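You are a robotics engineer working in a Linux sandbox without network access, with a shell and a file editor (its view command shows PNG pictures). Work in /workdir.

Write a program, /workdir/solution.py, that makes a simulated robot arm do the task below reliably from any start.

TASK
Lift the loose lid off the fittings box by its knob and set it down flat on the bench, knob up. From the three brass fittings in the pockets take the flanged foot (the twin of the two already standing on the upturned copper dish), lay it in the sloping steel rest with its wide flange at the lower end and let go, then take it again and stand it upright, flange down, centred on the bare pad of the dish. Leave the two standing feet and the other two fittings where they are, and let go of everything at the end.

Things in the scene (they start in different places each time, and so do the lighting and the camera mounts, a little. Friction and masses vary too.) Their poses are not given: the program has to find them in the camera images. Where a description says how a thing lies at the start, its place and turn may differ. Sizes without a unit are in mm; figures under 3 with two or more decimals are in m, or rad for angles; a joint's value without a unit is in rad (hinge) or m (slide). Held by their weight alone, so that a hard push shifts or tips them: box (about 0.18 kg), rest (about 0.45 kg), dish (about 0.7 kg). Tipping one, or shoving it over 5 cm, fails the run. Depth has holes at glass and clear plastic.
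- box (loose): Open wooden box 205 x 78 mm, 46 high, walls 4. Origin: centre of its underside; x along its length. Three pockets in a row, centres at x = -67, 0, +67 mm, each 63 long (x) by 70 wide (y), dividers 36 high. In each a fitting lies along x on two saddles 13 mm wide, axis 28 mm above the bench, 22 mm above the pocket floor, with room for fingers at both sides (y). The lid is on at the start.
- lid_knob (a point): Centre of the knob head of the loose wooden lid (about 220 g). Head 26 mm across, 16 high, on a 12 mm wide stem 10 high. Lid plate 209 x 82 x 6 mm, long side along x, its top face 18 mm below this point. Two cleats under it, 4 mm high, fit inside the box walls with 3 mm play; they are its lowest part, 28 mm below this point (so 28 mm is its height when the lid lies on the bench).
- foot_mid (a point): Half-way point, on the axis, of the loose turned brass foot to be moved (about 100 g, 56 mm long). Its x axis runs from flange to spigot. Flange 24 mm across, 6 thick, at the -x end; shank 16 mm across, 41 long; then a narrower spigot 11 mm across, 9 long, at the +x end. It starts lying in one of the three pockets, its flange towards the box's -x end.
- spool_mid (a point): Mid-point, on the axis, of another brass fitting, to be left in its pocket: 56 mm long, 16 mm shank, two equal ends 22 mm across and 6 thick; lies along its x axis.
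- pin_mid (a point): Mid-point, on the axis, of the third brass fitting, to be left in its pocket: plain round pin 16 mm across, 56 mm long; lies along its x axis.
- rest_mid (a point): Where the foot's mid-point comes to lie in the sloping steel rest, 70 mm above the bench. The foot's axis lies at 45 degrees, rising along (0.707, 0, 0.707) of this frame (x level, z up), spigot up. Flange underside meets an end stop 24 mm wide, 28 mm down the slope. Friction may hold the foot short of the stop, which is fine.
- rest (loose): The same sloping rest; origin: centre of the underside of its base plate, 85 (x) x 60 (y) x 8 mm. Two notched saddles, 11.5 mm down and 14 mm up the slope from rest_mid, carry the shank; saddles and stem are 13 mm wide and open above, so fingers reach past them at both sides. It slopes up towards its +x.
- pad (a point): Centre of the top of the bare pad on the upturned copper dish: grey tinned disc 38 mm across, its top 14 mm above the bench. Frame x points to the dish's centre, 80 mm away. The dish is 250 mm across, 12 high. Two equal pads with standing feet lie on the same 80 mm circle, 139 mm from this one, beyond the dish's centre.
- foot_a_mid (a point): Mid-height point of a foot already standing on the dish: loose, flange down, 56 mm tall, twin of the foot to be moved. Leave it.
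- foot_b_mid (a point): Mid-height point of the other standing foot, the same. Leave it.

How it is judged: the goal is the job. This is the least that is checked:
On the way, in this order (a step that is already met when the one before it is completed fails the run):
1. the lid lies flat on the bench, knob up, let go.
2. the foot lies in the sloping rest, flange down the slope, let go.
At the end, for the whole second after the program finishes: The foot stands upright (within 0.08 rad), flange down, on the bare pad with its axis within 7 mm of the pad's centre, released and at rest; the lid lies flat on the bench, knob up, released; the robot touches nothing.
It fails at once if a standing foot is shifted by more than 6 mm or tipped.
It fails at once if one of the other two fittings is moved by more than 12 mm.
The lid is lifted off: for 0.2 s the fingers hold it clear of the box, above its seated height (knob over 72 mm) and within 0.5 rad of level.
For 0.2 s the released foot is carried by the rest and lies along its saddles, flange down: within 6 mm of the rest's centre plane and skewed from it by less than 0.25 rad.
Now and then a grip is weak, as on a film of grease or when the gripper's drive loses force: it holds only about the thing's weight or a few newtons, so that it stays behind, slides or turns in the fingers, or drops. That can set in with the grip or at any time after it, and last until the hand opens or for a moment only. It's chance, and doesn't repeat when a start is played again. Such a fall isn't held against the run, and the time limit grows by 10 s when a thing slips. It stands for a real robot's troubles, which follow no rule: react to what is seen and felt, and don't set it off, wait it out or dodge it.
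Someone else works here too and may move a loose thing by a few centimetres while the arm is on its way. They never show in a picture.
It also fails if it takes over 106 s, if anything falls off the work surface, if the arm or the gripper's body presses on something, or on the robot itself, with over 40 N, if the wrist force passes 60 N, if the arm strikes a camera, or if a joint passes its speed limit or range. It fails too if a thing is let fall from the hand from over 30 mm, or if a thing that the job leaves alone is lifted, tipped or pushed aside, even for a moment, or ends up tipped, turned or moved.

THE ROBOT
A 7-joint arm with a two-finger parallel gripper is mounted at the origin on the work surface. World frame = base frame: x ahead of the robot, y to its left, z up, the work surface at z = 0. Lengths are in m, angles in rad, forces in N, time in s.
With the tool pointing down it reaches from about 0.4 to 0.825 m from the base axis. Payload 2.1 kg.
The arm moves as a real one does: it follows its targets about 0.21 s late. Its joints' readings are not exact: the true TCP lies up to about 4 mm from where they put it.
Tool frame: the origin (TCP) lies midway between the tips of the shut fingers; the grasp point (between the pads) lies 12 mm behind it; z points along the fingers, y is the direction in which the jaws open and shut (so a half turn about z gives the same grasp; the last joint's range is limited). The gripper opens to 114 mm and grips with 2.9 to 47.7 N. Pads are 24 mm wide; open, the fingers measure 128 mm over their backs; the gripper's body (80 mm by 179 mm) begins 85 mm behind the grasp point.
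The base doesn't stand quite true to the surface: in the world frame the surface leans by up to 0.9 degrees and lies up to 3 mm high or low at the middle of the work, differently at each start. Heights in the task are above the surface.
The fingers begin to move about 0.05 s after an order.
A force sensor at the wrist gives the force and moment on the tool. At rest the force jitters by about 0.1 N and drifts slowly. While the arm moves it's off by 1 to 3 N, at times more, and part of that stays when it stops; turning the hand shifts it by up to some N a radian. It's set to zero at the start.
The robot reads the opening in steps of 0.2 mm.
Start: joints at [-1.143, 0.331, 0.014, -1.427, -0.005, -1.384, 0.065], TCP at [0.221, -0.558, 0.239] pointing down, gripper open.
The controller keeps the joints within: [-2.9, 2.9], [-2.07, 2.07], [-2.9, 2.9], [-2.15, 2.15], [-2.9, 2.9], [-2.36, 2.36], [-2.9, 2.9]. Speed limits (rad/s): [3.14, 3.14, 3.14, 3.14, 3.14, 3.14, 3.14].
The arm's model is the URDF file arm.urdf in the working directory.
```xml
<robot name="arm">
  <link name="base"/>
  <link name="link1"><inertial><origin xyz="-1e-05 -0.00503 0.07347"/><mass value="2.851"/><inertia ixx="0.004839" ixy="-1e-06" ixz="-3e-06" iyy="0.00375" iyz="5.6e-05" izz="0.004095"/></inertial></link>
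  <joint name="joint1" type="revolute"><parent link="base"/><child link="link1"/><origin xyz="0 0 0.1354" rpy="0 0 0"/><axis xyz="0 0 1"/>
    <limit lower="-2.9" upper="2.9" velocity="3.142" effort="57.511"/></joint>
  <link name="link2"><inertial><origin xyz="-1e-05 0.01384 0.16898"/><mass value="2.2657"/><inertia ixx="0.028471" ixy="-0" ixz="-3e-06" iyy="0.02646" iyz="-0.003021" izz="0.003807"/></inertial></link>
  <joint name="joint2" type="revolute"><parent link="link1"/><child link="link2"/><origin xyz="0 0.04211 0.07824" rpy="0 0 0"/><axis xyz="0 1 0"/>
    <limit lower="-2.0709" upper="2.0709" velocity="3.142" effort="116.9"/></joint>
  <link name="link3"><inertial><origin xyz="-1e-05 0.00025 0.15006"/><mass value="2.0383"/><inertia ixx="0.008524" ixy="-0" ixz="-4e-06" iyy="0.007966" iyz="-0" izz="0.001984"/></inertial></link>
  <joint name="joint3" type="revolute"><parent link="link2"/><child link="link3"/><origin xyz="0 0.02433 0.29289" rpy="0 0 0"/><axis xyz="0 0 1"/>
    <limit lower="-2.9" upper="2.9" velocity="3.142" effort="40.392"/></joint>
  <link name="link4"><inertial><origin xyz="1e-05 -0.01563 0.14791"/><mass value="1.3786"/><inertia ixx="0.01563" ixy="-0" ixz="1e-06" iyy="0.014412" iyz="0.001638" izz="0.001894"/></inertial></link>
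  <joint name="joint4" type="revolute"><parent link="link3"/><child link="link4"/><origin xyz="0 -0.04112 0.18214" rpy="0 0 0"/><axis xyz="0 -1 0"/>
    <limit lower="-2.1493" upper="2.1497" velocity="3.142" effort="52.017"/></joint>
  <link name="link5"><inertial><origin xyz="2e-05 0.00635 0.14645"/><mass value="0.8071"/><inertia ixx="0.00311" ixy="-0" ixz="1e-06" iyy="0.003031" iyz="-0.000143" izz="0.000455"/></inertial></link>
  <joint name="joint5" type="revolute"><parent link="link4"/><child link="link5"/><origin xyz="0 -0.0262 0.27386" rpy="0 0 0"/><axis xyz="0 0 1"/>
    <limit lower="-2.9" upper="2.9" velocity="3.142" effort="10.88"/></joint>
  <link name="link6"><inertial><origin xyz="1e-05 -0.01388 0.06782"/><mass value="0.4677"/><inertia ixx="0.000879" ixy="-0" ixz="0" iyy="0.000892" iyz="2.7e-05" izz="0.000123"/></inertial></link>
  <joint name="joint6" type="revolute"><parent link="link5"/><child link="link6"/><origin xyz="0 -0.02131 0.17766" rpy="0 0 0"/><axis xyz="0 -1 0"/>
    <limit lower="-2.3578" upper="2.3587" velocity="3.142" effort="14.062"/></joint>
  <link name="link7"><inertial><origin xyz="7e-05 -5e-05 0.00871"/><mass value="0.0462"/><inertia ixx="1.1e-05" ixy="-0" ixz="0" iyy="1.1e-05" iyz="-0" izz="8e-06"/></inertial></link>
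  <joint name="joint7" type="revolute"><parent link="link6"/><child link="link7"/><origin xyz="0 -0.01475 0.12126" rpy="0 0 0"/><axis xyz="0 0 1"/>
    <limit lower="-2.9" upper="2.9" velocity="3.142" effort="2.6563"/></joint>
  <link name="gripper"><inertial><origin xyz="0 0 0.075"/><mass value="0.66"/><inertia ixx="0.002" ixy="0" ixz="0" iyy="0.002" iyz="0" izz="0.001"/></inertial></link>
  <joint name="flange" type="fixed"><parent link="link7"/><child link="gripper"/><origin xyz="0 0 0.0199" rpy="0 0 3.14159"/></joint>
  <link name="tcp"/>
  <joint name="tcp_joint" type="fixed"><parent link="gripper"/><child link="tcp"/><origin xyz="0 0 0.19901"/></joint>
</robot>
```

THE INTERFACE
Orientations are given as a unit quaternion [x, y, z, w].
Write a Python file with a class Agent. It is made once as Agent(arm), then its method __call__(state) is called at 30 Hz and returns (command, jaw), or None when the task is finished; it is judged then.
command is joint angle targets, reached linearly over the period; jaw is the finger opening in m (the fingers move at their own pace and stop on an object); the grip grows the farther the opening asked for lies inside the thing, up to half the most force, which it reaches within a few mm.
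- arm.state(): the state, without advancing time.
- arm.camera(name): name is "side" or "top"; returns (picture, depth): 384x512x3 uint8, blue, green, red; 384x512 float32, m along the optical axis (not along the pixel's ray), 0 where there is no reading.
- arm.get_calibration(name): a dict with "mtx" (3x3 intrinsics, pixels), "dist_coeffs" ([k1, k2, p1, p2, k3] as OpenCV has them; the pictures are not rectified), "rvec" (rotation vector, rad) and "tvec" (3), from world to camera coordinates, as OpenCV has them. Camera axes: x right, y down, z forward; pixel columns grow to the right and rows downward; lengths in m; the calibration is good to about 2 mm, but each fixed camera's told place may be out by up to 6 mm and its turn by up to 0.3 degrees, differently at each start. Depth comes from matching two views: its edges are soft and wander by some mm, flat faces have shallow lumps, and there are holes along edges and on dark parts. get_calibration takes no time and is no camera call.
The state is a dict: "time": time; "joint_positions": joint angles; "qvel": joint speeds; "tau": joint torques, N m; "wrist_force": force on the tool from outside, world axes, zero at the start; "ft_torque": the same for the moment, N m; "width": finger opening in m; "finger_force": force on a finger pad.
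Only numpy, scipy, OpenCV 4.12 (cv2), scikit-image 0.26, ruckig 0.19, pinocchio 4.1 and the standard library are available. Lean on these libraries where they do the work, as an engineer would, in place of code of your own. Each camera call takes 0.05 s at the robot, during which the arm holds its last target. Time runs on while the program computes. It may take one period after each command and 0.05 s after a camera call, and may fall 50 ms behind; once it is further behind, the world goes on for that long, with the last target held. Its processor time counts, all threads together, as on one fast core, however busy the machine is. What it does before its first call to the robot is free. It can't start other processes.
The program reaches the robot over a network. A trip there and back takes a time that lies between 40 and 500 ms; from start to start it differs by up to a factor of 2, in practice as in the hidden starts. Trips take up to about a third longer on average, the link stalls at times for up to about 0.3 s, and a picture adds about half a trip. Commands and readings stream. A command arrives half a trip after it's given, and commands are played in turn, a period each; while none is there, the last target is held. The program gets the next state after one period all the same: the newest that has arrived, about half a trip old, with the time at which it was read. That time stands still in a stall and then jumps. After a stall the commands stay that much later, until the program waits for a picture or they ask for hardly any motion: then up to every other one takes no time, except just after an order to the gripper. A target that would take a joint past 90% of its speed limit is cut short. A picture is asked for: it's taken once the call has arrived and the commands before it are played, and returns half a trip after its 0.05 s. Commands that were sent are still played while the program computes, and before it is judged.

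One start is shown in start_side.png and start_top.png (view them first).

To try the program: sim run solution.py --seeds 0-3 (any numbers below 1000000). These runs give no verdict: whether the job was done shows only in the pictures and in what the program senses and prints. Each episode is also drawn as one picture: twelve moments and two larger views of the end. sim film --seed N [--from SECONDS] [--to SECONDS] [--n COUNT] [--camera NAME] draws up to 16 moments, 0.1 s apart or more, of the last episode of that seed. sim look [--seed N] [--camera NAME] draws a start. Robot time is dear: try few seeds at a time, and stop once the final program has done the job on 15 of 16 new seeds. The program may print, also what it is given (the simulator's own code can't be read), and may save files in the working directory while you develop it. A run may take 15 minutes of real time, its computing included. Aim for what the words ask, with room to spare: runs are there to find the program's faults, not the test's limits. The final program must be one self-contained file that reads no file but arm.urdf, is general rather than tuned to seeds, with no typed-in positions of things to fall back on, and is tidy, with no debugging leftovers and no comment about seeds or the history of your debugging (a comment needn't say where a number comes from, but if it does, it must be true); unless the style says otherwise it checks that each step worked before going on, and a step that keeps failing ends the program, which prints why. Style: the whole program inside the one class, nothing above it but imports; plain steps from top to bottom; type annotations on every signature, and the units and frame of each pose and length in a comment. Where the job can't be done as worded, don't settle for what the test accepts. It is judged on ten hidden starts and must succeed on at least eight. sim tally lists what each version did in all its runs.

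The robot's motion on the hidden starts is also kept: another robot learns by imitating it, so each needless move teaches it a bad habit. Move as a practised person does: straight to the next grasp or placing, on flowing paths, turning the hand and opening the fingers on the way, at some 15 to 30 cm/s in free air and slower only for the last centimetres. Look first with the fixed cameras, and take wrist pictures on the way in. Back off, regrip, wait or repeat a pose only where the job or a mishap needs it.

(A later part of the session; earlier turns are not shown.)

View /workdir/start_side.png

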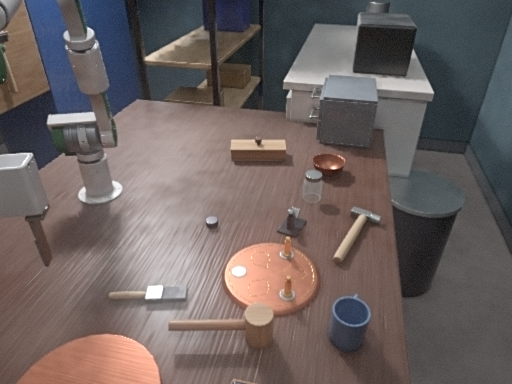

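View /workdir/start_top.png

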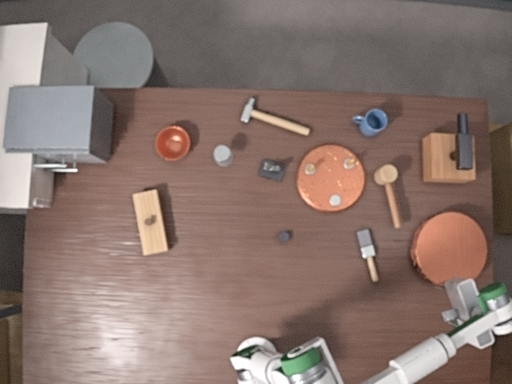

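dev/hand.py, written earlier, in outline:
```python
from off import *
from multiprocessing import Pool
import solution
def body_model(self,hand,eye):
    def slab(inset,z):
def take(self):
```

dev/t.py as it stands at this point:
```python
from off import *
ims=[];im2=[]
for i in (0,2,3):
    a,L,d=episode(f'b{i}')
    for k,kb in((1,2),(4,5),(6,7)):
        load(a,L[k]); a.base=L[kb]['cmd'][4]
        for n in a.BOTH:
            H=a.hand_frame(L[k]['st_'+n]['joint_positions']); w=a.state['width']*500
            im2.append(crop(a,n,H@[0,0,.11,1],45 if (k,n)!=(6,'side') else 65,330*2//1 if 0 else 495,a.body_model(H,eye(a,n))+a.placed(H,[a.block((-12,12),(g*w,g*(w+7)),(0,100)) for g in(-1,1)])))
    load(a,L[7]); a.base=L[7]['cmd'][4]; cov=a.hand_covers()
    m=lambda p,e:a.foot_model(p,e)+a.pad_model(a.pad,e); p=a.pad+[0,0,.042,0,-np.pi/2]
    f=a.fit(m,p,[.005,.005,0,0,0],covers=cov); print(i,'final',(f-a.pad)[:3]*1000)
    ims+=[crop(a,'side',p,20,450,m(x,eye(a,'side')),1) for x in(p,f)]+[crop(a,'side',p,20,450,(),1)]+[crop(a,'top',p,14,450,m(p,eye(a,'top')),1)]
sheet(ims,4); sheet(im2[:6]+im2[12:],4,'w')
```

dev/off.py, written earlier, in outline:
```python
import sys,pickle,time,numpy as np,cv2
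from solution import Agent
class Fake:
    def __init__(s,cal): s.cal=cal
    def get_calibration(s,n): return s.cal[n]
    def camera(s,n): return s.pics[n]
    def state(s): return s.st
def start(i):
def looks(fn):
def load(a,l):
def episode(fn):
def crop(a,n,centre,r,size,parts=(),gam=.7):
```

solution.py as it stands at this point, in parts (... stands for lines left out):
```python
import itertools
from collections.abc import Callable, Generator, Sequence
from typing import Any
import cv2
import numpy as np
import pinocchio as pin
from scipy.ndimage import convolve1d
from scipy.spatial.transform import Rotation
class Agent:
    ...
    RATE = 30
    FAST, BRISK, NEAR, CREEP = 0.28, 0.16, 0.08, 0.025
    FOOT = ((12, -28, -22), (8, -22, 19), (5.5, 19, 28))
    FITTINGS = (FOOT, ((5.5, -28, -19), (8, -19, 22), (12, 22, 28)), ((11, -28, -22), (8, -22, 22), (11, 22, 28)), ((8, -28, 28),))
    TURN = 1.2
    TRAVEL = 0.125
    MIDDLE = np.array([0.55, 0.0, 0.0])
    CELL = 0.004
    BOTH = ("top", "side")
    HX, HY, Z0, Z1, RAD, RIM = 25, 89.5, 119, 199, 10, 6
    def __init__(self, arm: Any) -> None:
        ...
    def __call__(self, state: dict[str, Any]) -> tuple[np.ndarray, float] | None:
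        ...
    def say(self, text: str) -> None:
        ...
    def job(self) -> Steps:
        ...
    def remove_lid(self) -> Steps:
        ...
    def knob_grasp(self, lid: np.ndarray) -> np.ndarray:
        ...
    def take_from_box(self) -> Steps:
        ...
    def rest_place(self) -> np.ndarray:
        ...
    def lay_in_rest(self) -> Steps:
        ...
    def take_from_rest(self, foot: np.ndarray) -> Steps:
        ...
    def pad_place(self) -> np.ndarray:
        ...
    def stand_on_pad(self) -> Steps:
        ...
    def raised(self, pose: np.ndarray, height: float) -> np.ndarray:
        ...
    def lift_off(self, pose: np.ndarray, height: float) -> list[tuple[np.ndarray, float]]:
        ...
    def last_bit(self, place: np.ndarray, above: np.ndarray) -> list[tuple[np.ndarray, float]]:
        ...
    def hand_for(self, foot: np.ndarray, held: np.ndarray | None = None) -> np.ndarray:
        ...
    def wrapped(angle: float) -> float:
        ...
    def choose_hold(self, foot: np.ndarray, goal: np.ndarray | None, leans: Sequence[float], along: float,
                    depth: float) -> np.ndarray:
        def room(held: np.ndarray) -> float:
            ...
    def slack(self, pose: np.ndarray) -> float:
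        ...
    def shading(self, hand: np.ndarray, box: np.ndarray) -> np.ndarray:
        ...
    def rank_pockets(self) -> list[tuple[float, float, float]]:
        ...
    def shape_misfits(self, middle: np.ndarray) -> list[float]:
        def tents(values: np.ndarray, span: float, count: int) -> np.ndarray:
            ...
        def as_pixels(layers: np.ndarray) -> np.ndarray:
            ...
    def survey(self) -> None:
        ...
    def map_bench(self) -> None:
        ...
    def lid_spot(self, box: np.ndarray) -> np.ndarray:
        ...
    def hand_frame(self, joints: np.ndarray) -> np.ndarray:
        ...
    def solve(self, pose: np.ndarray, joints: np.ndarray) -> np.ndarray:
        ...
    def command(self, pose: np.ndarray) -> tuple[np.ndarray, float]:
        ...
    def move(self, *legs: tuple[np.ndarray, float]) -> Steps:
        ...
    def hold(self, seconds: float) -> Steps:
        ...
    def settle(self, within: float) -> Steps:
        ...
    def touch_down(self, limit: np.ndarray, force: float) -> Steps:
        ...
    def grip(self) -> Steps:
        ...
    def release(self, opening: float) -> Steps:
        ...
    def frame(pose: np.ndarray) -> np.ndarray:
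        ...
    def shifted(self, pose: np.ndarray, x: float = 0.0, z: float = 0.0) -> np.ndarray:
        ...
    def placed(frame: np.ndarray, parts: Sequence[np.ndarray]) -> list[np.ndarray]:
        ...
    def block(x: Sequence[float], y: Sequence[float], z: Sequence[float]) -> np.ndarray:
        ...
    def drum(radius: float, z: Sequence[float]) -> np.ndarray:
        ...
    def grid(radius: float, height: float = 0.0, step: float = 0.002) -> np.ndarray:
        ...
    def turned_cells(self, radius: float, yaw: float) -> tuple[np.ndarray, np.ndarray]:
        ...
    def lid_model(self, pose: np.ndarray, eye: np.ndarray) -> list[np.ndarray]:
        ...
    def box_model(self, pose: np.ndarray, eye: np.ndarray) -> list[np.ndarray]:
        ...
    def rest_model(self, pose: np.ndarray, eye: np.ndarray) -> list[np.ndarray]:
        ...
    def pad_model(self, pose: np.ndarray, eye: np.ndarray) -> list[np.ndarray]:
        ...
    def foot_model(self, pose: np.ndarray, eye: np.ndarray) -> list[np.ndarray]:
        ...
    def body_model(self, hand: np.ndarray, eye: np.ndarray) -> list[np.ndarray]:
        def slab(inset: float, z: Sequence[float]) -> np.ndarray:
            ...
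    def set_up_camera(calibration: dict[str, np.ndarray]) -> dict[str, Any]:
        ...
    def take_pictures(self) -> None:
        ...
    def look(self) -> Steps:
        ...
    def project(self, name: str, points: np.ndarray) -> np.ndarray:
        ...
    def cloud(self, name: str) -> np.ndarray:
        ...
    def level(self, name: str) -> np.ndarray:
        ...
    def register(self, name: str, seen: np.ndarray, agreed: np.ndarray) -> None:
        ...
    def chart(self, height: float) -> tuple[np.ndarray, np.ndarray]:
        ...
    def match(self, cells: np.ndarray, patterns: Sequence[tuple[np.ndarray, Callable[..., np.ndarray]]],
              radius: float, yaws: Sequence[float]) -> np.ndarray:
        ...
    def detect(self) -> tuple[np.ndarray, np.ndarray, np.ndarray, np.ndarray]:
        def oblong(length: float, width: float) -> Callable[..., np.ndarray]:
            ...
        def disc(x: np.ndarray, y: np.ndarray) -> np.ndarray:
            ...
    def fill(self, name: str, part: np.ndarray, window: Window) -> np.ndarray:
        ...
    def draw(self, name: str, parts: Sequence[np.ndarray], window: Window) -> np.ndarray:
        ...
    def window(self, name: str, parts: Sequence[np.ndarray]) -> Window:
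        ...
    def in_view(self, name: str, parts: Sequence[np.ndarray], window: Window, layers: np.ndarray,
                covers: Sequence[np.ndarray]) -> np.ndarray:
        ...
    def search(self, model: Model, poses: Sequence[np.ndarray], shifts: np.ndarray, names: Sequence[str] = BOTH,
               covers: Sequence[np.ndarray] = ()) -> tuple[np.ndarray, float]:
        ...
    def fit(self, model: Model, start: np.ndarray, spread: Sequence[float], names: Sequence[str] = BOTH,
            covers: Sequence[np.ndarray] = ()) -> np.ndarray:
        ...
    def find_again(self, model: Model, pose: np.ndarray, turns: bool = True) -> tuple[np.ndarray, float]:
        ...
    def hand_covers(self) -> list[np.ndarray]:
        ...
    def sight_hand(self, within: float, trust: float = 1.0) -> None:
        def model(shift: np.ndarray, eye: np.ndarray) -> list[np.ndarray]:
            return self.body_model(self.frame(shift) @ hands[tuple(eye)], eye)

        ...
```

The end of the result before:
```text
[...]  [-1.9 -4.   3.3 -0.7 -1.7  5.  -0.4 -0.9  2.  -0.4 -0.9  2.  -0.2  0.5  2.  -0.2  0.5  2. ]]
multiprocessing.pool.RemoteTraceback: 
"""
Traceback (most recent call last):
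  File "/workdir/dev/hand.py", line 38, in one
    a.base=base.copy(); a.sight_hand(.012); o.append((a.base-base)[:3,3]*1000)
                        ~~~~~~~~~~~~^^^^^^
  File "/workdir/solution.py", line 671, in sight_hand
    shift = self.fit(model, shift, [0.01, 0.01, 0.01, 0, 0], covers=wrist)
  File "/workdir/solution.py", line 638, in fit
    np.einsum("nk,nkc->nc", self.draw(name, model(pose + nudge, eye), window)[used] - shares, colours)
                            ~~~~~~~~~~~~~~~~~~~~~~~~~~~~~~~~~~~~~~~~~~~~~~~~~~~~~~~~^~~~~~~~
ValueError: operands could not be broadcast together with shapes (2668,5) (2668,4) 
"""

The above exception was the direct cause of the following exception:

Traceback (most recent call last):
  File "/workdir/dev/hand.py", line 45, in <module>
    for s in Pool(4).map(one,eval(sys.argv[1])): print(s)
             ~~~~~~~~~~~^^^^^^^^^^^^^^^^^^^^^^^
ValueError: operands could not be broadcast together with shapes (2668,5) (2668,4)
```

```bash
cd /workdir; export OMP_NUM_THREADS=1; sed -i 's/return self.body_model(self.frame(shift) @ hands\[tuple(eye)\], eye)/return [part + shift[:3] for part in self.body_model(hands[tuple(eye)], eye)]/' solution.py
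python dev/hand.py "[dict(GAM=g,CH=c,FING=f,BOT=1) for g in(1,1.6,2.2) for c in(0,4) for f in(0,1)]"
cat > dev/t.py <<'E'
from hand import *
for k,v in {**B,**dict(GAM=1,CH=4,FING=1,BOT=1)}.items(): setattr(Agent,k,v)
ims=[]
for i in range(4):
    a,L,d=episode(f'b{i}'); base=a.base.copy()
    for k in (4,5):
        load(a,L[k]); a.base=base.copy()
        for n in a.BOTH: a.cams[n]['state']=L[k]['st_'+n]
        a.sight_hand(.012); H=a.hand_frame(a.state['joint_positions']); print(i,k,(a.base-base)[:3,3]*1000)
        ims+=[crop(a,'side',H@[0,0,.11,1],42,490,x,1) for x in((),a.body_model(H,eye(a,'side')))]
sheet(ims,4)
E
python dev/t.py
```

View /workdir/pics/v.png

```text
{'GAM': 1, 'CH': 0, 'FING': 0, 'BOT': 1}
   2-1 [0.7 0.6 0.3]±[0.2 0.5 0.6] 5-4 [ 1.6 -1.  -0.2]±[1.  0.9 5.7] 7-6 [ 0.4 -0.7  0.7]±[0.5 0.5 0.4] | rest-box [ 0.1  0.3 -2.4]±[0.9 0.7 3.5] pad-rest [ 0.2 -1.1 -0.8]±[0.5 2.  3. ] lid -2.6
{'GAM': 1, 'CH': 0, 'FING': 1, 'BOT': 1}
   2-1 [0.5 0.6 0.4]±[0.3 0.5 0.7] 5-4 [ 0.8 -1.4  2.3]±[0.2 0.6 1.4] 7-6 [ 0.6 -0.8  0.8]±[0.4 0.5 0.4] | rest-box [-0.1  0.5 -2.7]±[0.9 0.6 2.8] pad-rest [ 0.4 -1.3  0.5]±[0.3 1.9 1.2] lid -2.6
{'GAM': 1, 'CH': 4, 'FING': 0, 'BOT': 1}
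   2-1 [0.7 1.  0.1]±[0.1 0.3 0.5] 5-4 [ 1.6 -1.1  0.7]±[0.8 0.5 3.5] 7-6 [ 0.5 -0.7  0.6]±[0.8 0.7 0.7] | rest-box [ 0.2  0.9 -5.4]±[0.7 0.8 3.6] pad-rest [ 0.1 -1.3  0.2]±[0.4 2.3 3.2] lid -2.6
{'GAM': 1, 'CH': 4, 'FING': 1, 'BOT': 1}
   2-1 [0.4 0.7 0.7]±[0.3 0.4 0.7] 5-4 [ 0.9 -1.   0.3]±[0.4 0.9 2.2] 7-6 [ 0.7 -0.9  0.7]±[0.3 0.6 0.5] | rest-box [-0.3  1.2 -4. ]±[0.5 0.9 4. ] pad-rest [ 0.6 -1.6 -0.1]±[0.4 2.2 2.7] lid -2.6
{'GAM': 1.6, 'CH': 0, 'FING': 0, 'BOT': 1}
   2-1 [ 0.7  0.8 -0.1]±[0.4 0.6 0.6] 5-4 [ 1.5 -1.  -0.5]±[0.9 0.8 5.8] 7-6 [ 0.4 -0.6  0.5]±[0.3 0.6 0.5] | rest-box [ 0.  -0.2 -1.8]±[0.9 0.9 2.9] pad-rest [ 0.2 -1.  -0.7]±[0.8 1.8 3. ] lid -1.7
{'GAM': 1.6, 'CH': 0, 'FING': 1, 'BOT': 1}
   2-1 [0.4 0.8 0. ]±[0.3 0.5 0.6] 5-4 [ 0.9 -1.5  2.3]±[0.3 0.7 1.6] 7-6 [ 0.7 -0.9  0.7]±[0.2 0.7 0.7] | rest-box [-0.1 -0.  -2.1]±[1.  0.9 2.3] pad-rest [ 0.3 -1.3  0.9]±[0.5 2.  0.9] lid -1.7
{'GAM': 1.6, 'CH': 4, 'FING': 0, 'BOT': 1}
   2-1 [ 0.9  1.3 -0.3]±[0.4 0.2 0.5] 5-4 [ 1.3 -1.2  1.4]±[0.7 0.4 3. ] 7-6 [ 0.3 -0.6  0.2]±[0.6 0.5 0.5] | rest-box [ 0.2  0.4 -4.5]±[0.8 1.2 3.7] pad-rest [ 0.2 -1.4  0.1]±[0.4 2.1 2.8] lid -1.7
{'GAM': 1.6, 'CH': 4, 'FING': 1, 'BOT': 1}
   2-1 [0.4 1.1 0.3]±[0.4 0.2 0.7] 5-4 [ 0.7 -1.3  1.6]±[0.1 0.6 2.6] 7-6 [ 0.7 -0.8  0.2]±[0.3 0.6 0.7] | rest-box [-0.2  0.5 -4. ]±[0.7 1.1 2.8] pad-rest [ 0.4 -1.6  0.8]±[0.3 2.1 1.2] lid -1.7
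{'GAM': 2.2, 'CH': 0, 'FING': 0, 'BOT': 1}
   2-1 [ 0.7  1.3 -0.4]±[0.4 0.3 0.5] 5-4 [ 1.6 -0.9 -1.5]±[0.9 0.9 5.9] 7-6 [ 0.3 -0.5  0.3]±[0.2 0.6 0.6] | rest-box [ 0.2 -1.2 -1.3]±[0.9 1.  2.8] pad-rest [ 0.2 -1.1 -0.6]±[0.9 1.9 3.1] lid -1.1
{'GAM': 2.2, 'CH': 0, 'FING': 1, 'BOT': 1}
   2-1 [ 0.4  1.4 -0.3]±[0.5 0.5 0.6] 5-4 [ 0.9 -1.5  1.9]±[0.3 0.6 1.1] 7-6 [ 0.7 -0.8  0.5]±[0.2 0.8 0.7] | rest-box [ 0.1 -1.2 -1.9]±[1.1 1.1 1.7] pad-rest [ 0.3 -1.4  1.3]±[0.6 1.9 0.6] lid -1.1
{'GAM': 2.2, 'CH': 4, 'FING': 0, 'BOT': 1}
   2-1 [ 0.8  1.5 -0.6]±[0.5 0.3 0.5] 5-4 [ 1.1 -1.4  1.6]±[0.8 0.3 3.2] 7-6 [ 0.2 -0.5  0. ]±[0.4 0.5 0.6] | rest-box [ 0.2 -0.6 -3.8]±[0.8 1.2 3.4] pad-rest [ 0.1 -1.1  0.8]±[0.7 1.9 1.4] lid -1.1
{'GAM': 2.2, 'CH': 4, 'FING': 1, 'BOT': 1}
   2-1 [0.4 1.2 0.1]±[0.5 0.3 0.8] 5-4 [ 0.7 -1.5  1.6]±[0.2 0.6 2.7] 7-6 [ 0.7 -0.8  0.1]±[0.3 0.6 0.8] | rest-box [-0.  -0.5 -3.4]±[0.7 1.1 2.7] pad-rest [ 0.4 -1.5  1. ]±[0.3 2.1 0.9] lid -1.1
0 4 [1.524 6.364 1.286]
0 5 [2.26  4.854 1.219]
1 4 [-2.327  5.582  8.41 ]
1 5 [-0.741  6.168  6.616]
2 4 [5.937 7.495 2.551]
2 5 [6.546 6.356 1.634]
3 4 [ 2.3    4.326 -6.479]
3 5 [ 3.041  2.548 -2.619]
```

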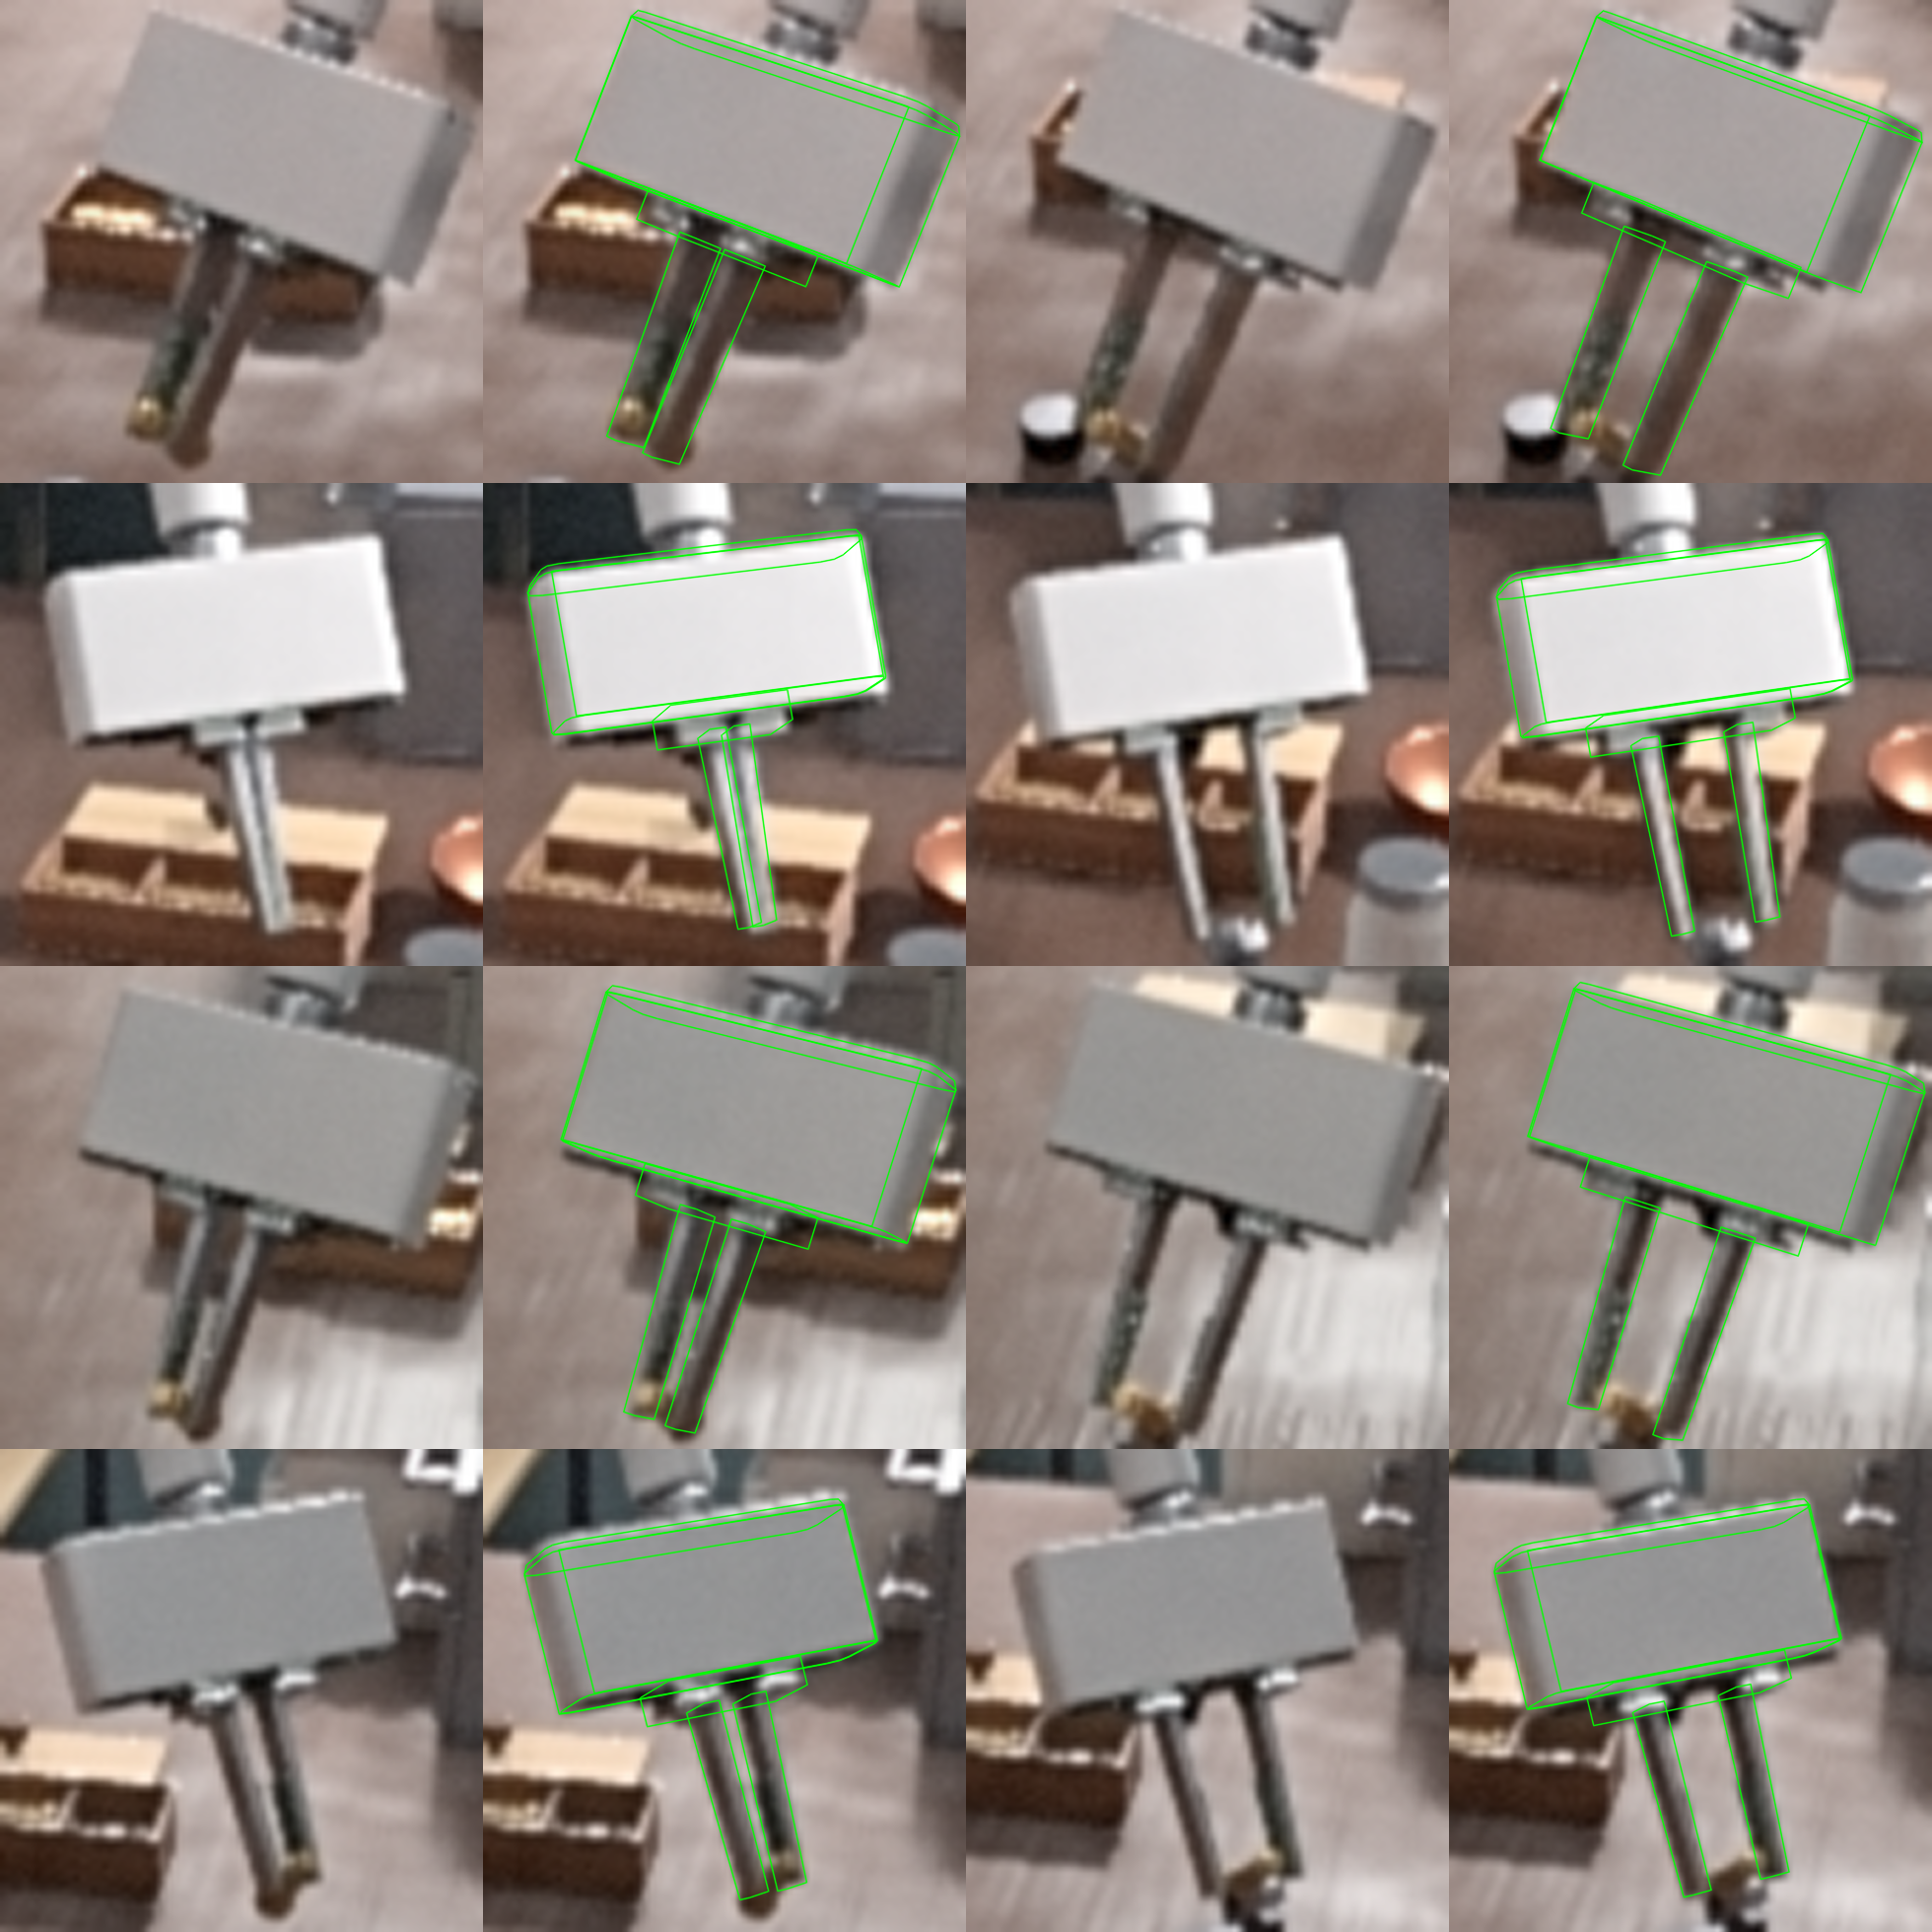

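```bash
cd /workdir; export OMP_NUM_THREADS=1; python dev/hand.py "[{**dict(GAM=2.,CH=0,FING=1,BOT=1),**k} for k in ({},dict(BOT=0),dict(Z0=117),dict(Z0=117,Z1=198),dict(Z0=118,Z1=197),dict(HX=24),dict(HX=26),dict(RAD=7),dict(HY=88.5),dict(RIM=5),dict(END=8),dict(END=3))]"
cat > dev/t.py <<'E'
from off import *
d,L=looks('b2'); Q=[];C=[];T=[]
for x in d['calls']:
    if x[0]=='tick': st=x[1]
    if x[0]=='cmd': Q.append(st['joint_positions']);C.append(x[1]);T.append(st['time'])
Q,C,T=map(np.array,(Q,C,T)); im=np.zeros((1200,1800,3),np.uint8)
for col,(t0,t1) in enumerate(((7.1,8.3),(15.1,16.3),(23.1,24.3))):
  m=(T>t0)&(T<t1); k0=np.flatnonzero(m)[0]
  for r,j in enumerate((0,1,3,5)):
    for A,c in((C,(0,255,0)),(Q,(0,160,255))):
        cv2.polylines(im,[np.c_[col*600+(T[m]-t0)*480,r*300+150-((A[m,j]-C[k0,j])*5000).clip(-148,148)].astype(np.int32)],False,c)
cv2.imwrite('pics/v.png',im)
E
python dev/t.py
```

View /workdir/pics/v.png

```text
{'GAM': 2.0, 'CH': 0, 'FING': 1, 'BOT': 1}
   2-1 [ 0.4  1.3 -0.3]±[0.4 0.3 0.6] 5-4 [ 0.9 -1.5  2.1]±[0.3 0.6 1.2] 7-6 [ 0.7 -0.8  0.6]±[0.2 0.8 0.7] | rest-box [-0.  -0.9 -1.9]±[1.  1.2 2. ] pad-rest [ 0.3 -1.4  1.2]±[0.6 1.9 0.7] lid -1.2
{'GAM': 2.0, 'CH': 0, 'FING': 1, 'BOT': 0}
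   2-1 [ 0.4  1.3 -0.3]±[0.4 0.3 0.6] 5-4 [ 0.9 -1.5  1.4]±[0.3 0.7 1.4] 7-6 [ 0.7 -0.8  0.6]±[0.2 0.8 0.7] | rest-box [ 0.  -0.9 -1.7]±[1.  1.2 1.9] pad-rest [ 0.2 -1.2  0.2]±[0.6 2.2 2.1] lid -1.2
{'GAM': 2.0, 'CH': 0, 'FING': 1, 'BOT': 1, 'Z0': 117}
   2-1 [ 0.4  1.3 -0.2]±[0.4 0.2 0.6] 5-4 [ 1.2 -1.3  1. ]±[0.3 0.8 0.9] 7-6 [ 0.7 -0.8  0.5]±[0.2 0.9 0.8] | rest-box [ 0.  -0.8 -1.1]±[0.9 1.2 1.5] pad-rest [ 0.3 -1.3  0.3]±[0.5 1.9 0.6] lid -1.2
{'GAM': 2.0, 'CH': 0, 'FING': 1, 'BOT': 1, 'Z0': 117, 'Z1': 198}
   2-1 [ 0.4  1.2 -0.1]±[0.4 0.1 0.6] 5-4 [ 1.1 -1.4  1.5]±[0.3 0.7 1. ] 7-6 [ 0.7 -0.6  0.4]±[0.2 0.7 0.6] | rest-box [-0.  -0.2 -1.9]±[0.7 1.  1.7] pad-rest [ 0.4 -1.6  1.4]±[0.3 1.8 0.9] lid -1.2
{'GAM': 2.0, 'CH': 0, 'FING': 1, 'BOT': 1, 'Z0': 118, 'Z1': 197}
   2-1 [ 0.4  1.2 -0.2]±[0.4 0.2 0.6] 5-4 [ 1.1 -1.3  1.3]±[0.4 0.8 1.6] 7-6 [ 0.7 -0.7  0.4]±[0.2 0.6 0.6] | rest-box [-0.2  0.1 -2.1]±[0.6 1.1 3.2] pad-rest [ 0.6 -1.8  1.6]±[0.5 2.  2.4] lid -1.2
{'GAM': 2.0, 'CH': 0, 'FING': 1, 'BOT': 1, 'HX': 24}
   2-1 [ 0.3  1.3 -0.2]±[0.4 0.3 0.6] 5-4 [ 0.9 -1.5  1.7]±[0.4 0.8 1.1] 7-6 [ 0.7 -0.8  0.5]±[0.2 0.7 0.6] | rest-box [ 0.1 -0.8 -1.9]±[1. 1. 2.] pad-rest [ 0.3 -1.3  1.1]±[0.6 2.  0.6] lid -1.2
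{'GAM': 2.0, 'CH': 0, 'FING': 1, 'BOT': 1, 'HX': 26}
   2-1 [ 0.4  0.9 -0.2]±[0.5 0.5 0.7] 5-4 [ 0.8 -1.6  2.5]±[0.3 0.5 1.8] 7-6 [ 0.7 -0.9  0.6]±[0.2 0.8 0.8] | rest-box [-0.1 -1.4 -1.8]±[1.  1.1 2. ] pad-rest [ 0.4 -1.4  1.2]±[0.7 1.9 1. ] lid -1.2
{'GAM': 2.0, 'CH': 0, 'FING': 1, 'BOT': 1, 'RAD': 7}
   2-1 [ 0.3  1.  -0.1]±[0.4 0.2 0.6] 5-4 [ 0.8 -1.6  2.8]±[0.3 0.6 1.8] 7-6 [ 0.5 -0.9  0.6]±[0.1 0.7 0.7] | rest-box [ 0.  -0.9 -1.8]±[1.  1.2 2.3] pad-rest [ 0.4 -1.3  1.1]±[0.7 1.9 1.1] lid -1.2
{'GAM': 2.0, 'CH': 0, 'FING': 1, 'BOT': 1, 'HY': 88.5}
   2-1 [ 0.3  1.4 -0.3]±[0.5 0.3 0.6] 5-4 [ 0.9 -1.6  2. ]±[0.4 0.7 1.4] 7-6 [ 0.7 -0.7  0.5]±[0.5 0.6 0.7] | rest-box [-0.4 -0.9 -1.9]±[1.  1.1 2.1] pad-rest [ 0.5 -1.4  1.1]±[0.5 2.  0.7] lid -1.2
{'GAM': 2.0, 'CH': 0, 'FING': 1, 'BOT': 1, 'RIM': 5}
   2-1 [ 0.4  1.1 -0.1]±[0.5 0.2 0.6] 5-4 [ 0.8 -1.5  2.6]±[0.3 0.5 1.8] 7-6 [ 0.6 -0.7  0.5]±[0.2 0.6 0.6] | rest-box [-0.  -0.8 -1.7]±[1.  1.1 2.3] pad-rest [ 0.4 -1.4  1. ]±[0.6 1.9 1.1] lid -1.2
{'GAM': 2.0, 'CH': 0, 'FING': 1, 'BOT': 1, 'END': 8}
   2-1 [ 0.5  1.2 -0.2]±[0.3 0.2 0.6] 5-4 [ 1.1 -1.4  2. ]±[0.5 0.7 1.3] 7-6 [ 0.5 -0.7  0.5]±[0.3 0.7 0.7] | rest-box [-0.2 -0.8 -1.8]±[1.1 1.1 2. ] pad-rest [ 0.3 -1.4  1.1]±[0.7 1.9 0.7] lid -1.2
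{'GAM': 2.0, 'CH': 0, 'FING': 1, 'BOT': 1, 'END': 3}
   2-1 [ 0.3  1.3 -0.2]±[0.5 0.3 0.5] 5-4 [ 0.8 -1.5  2.5]±[0.4 0.7 1.5] 7-6 [ 0.6 -0.7  0.5]±[0.2 0.9 0.8] | rest-box [ 0.  -1.  -1.9]±[1.  1.2 2.1] pad-rest [ 0.3 -1.3  1.2]±[0.5 1.9 0.9] lid -1.2
```

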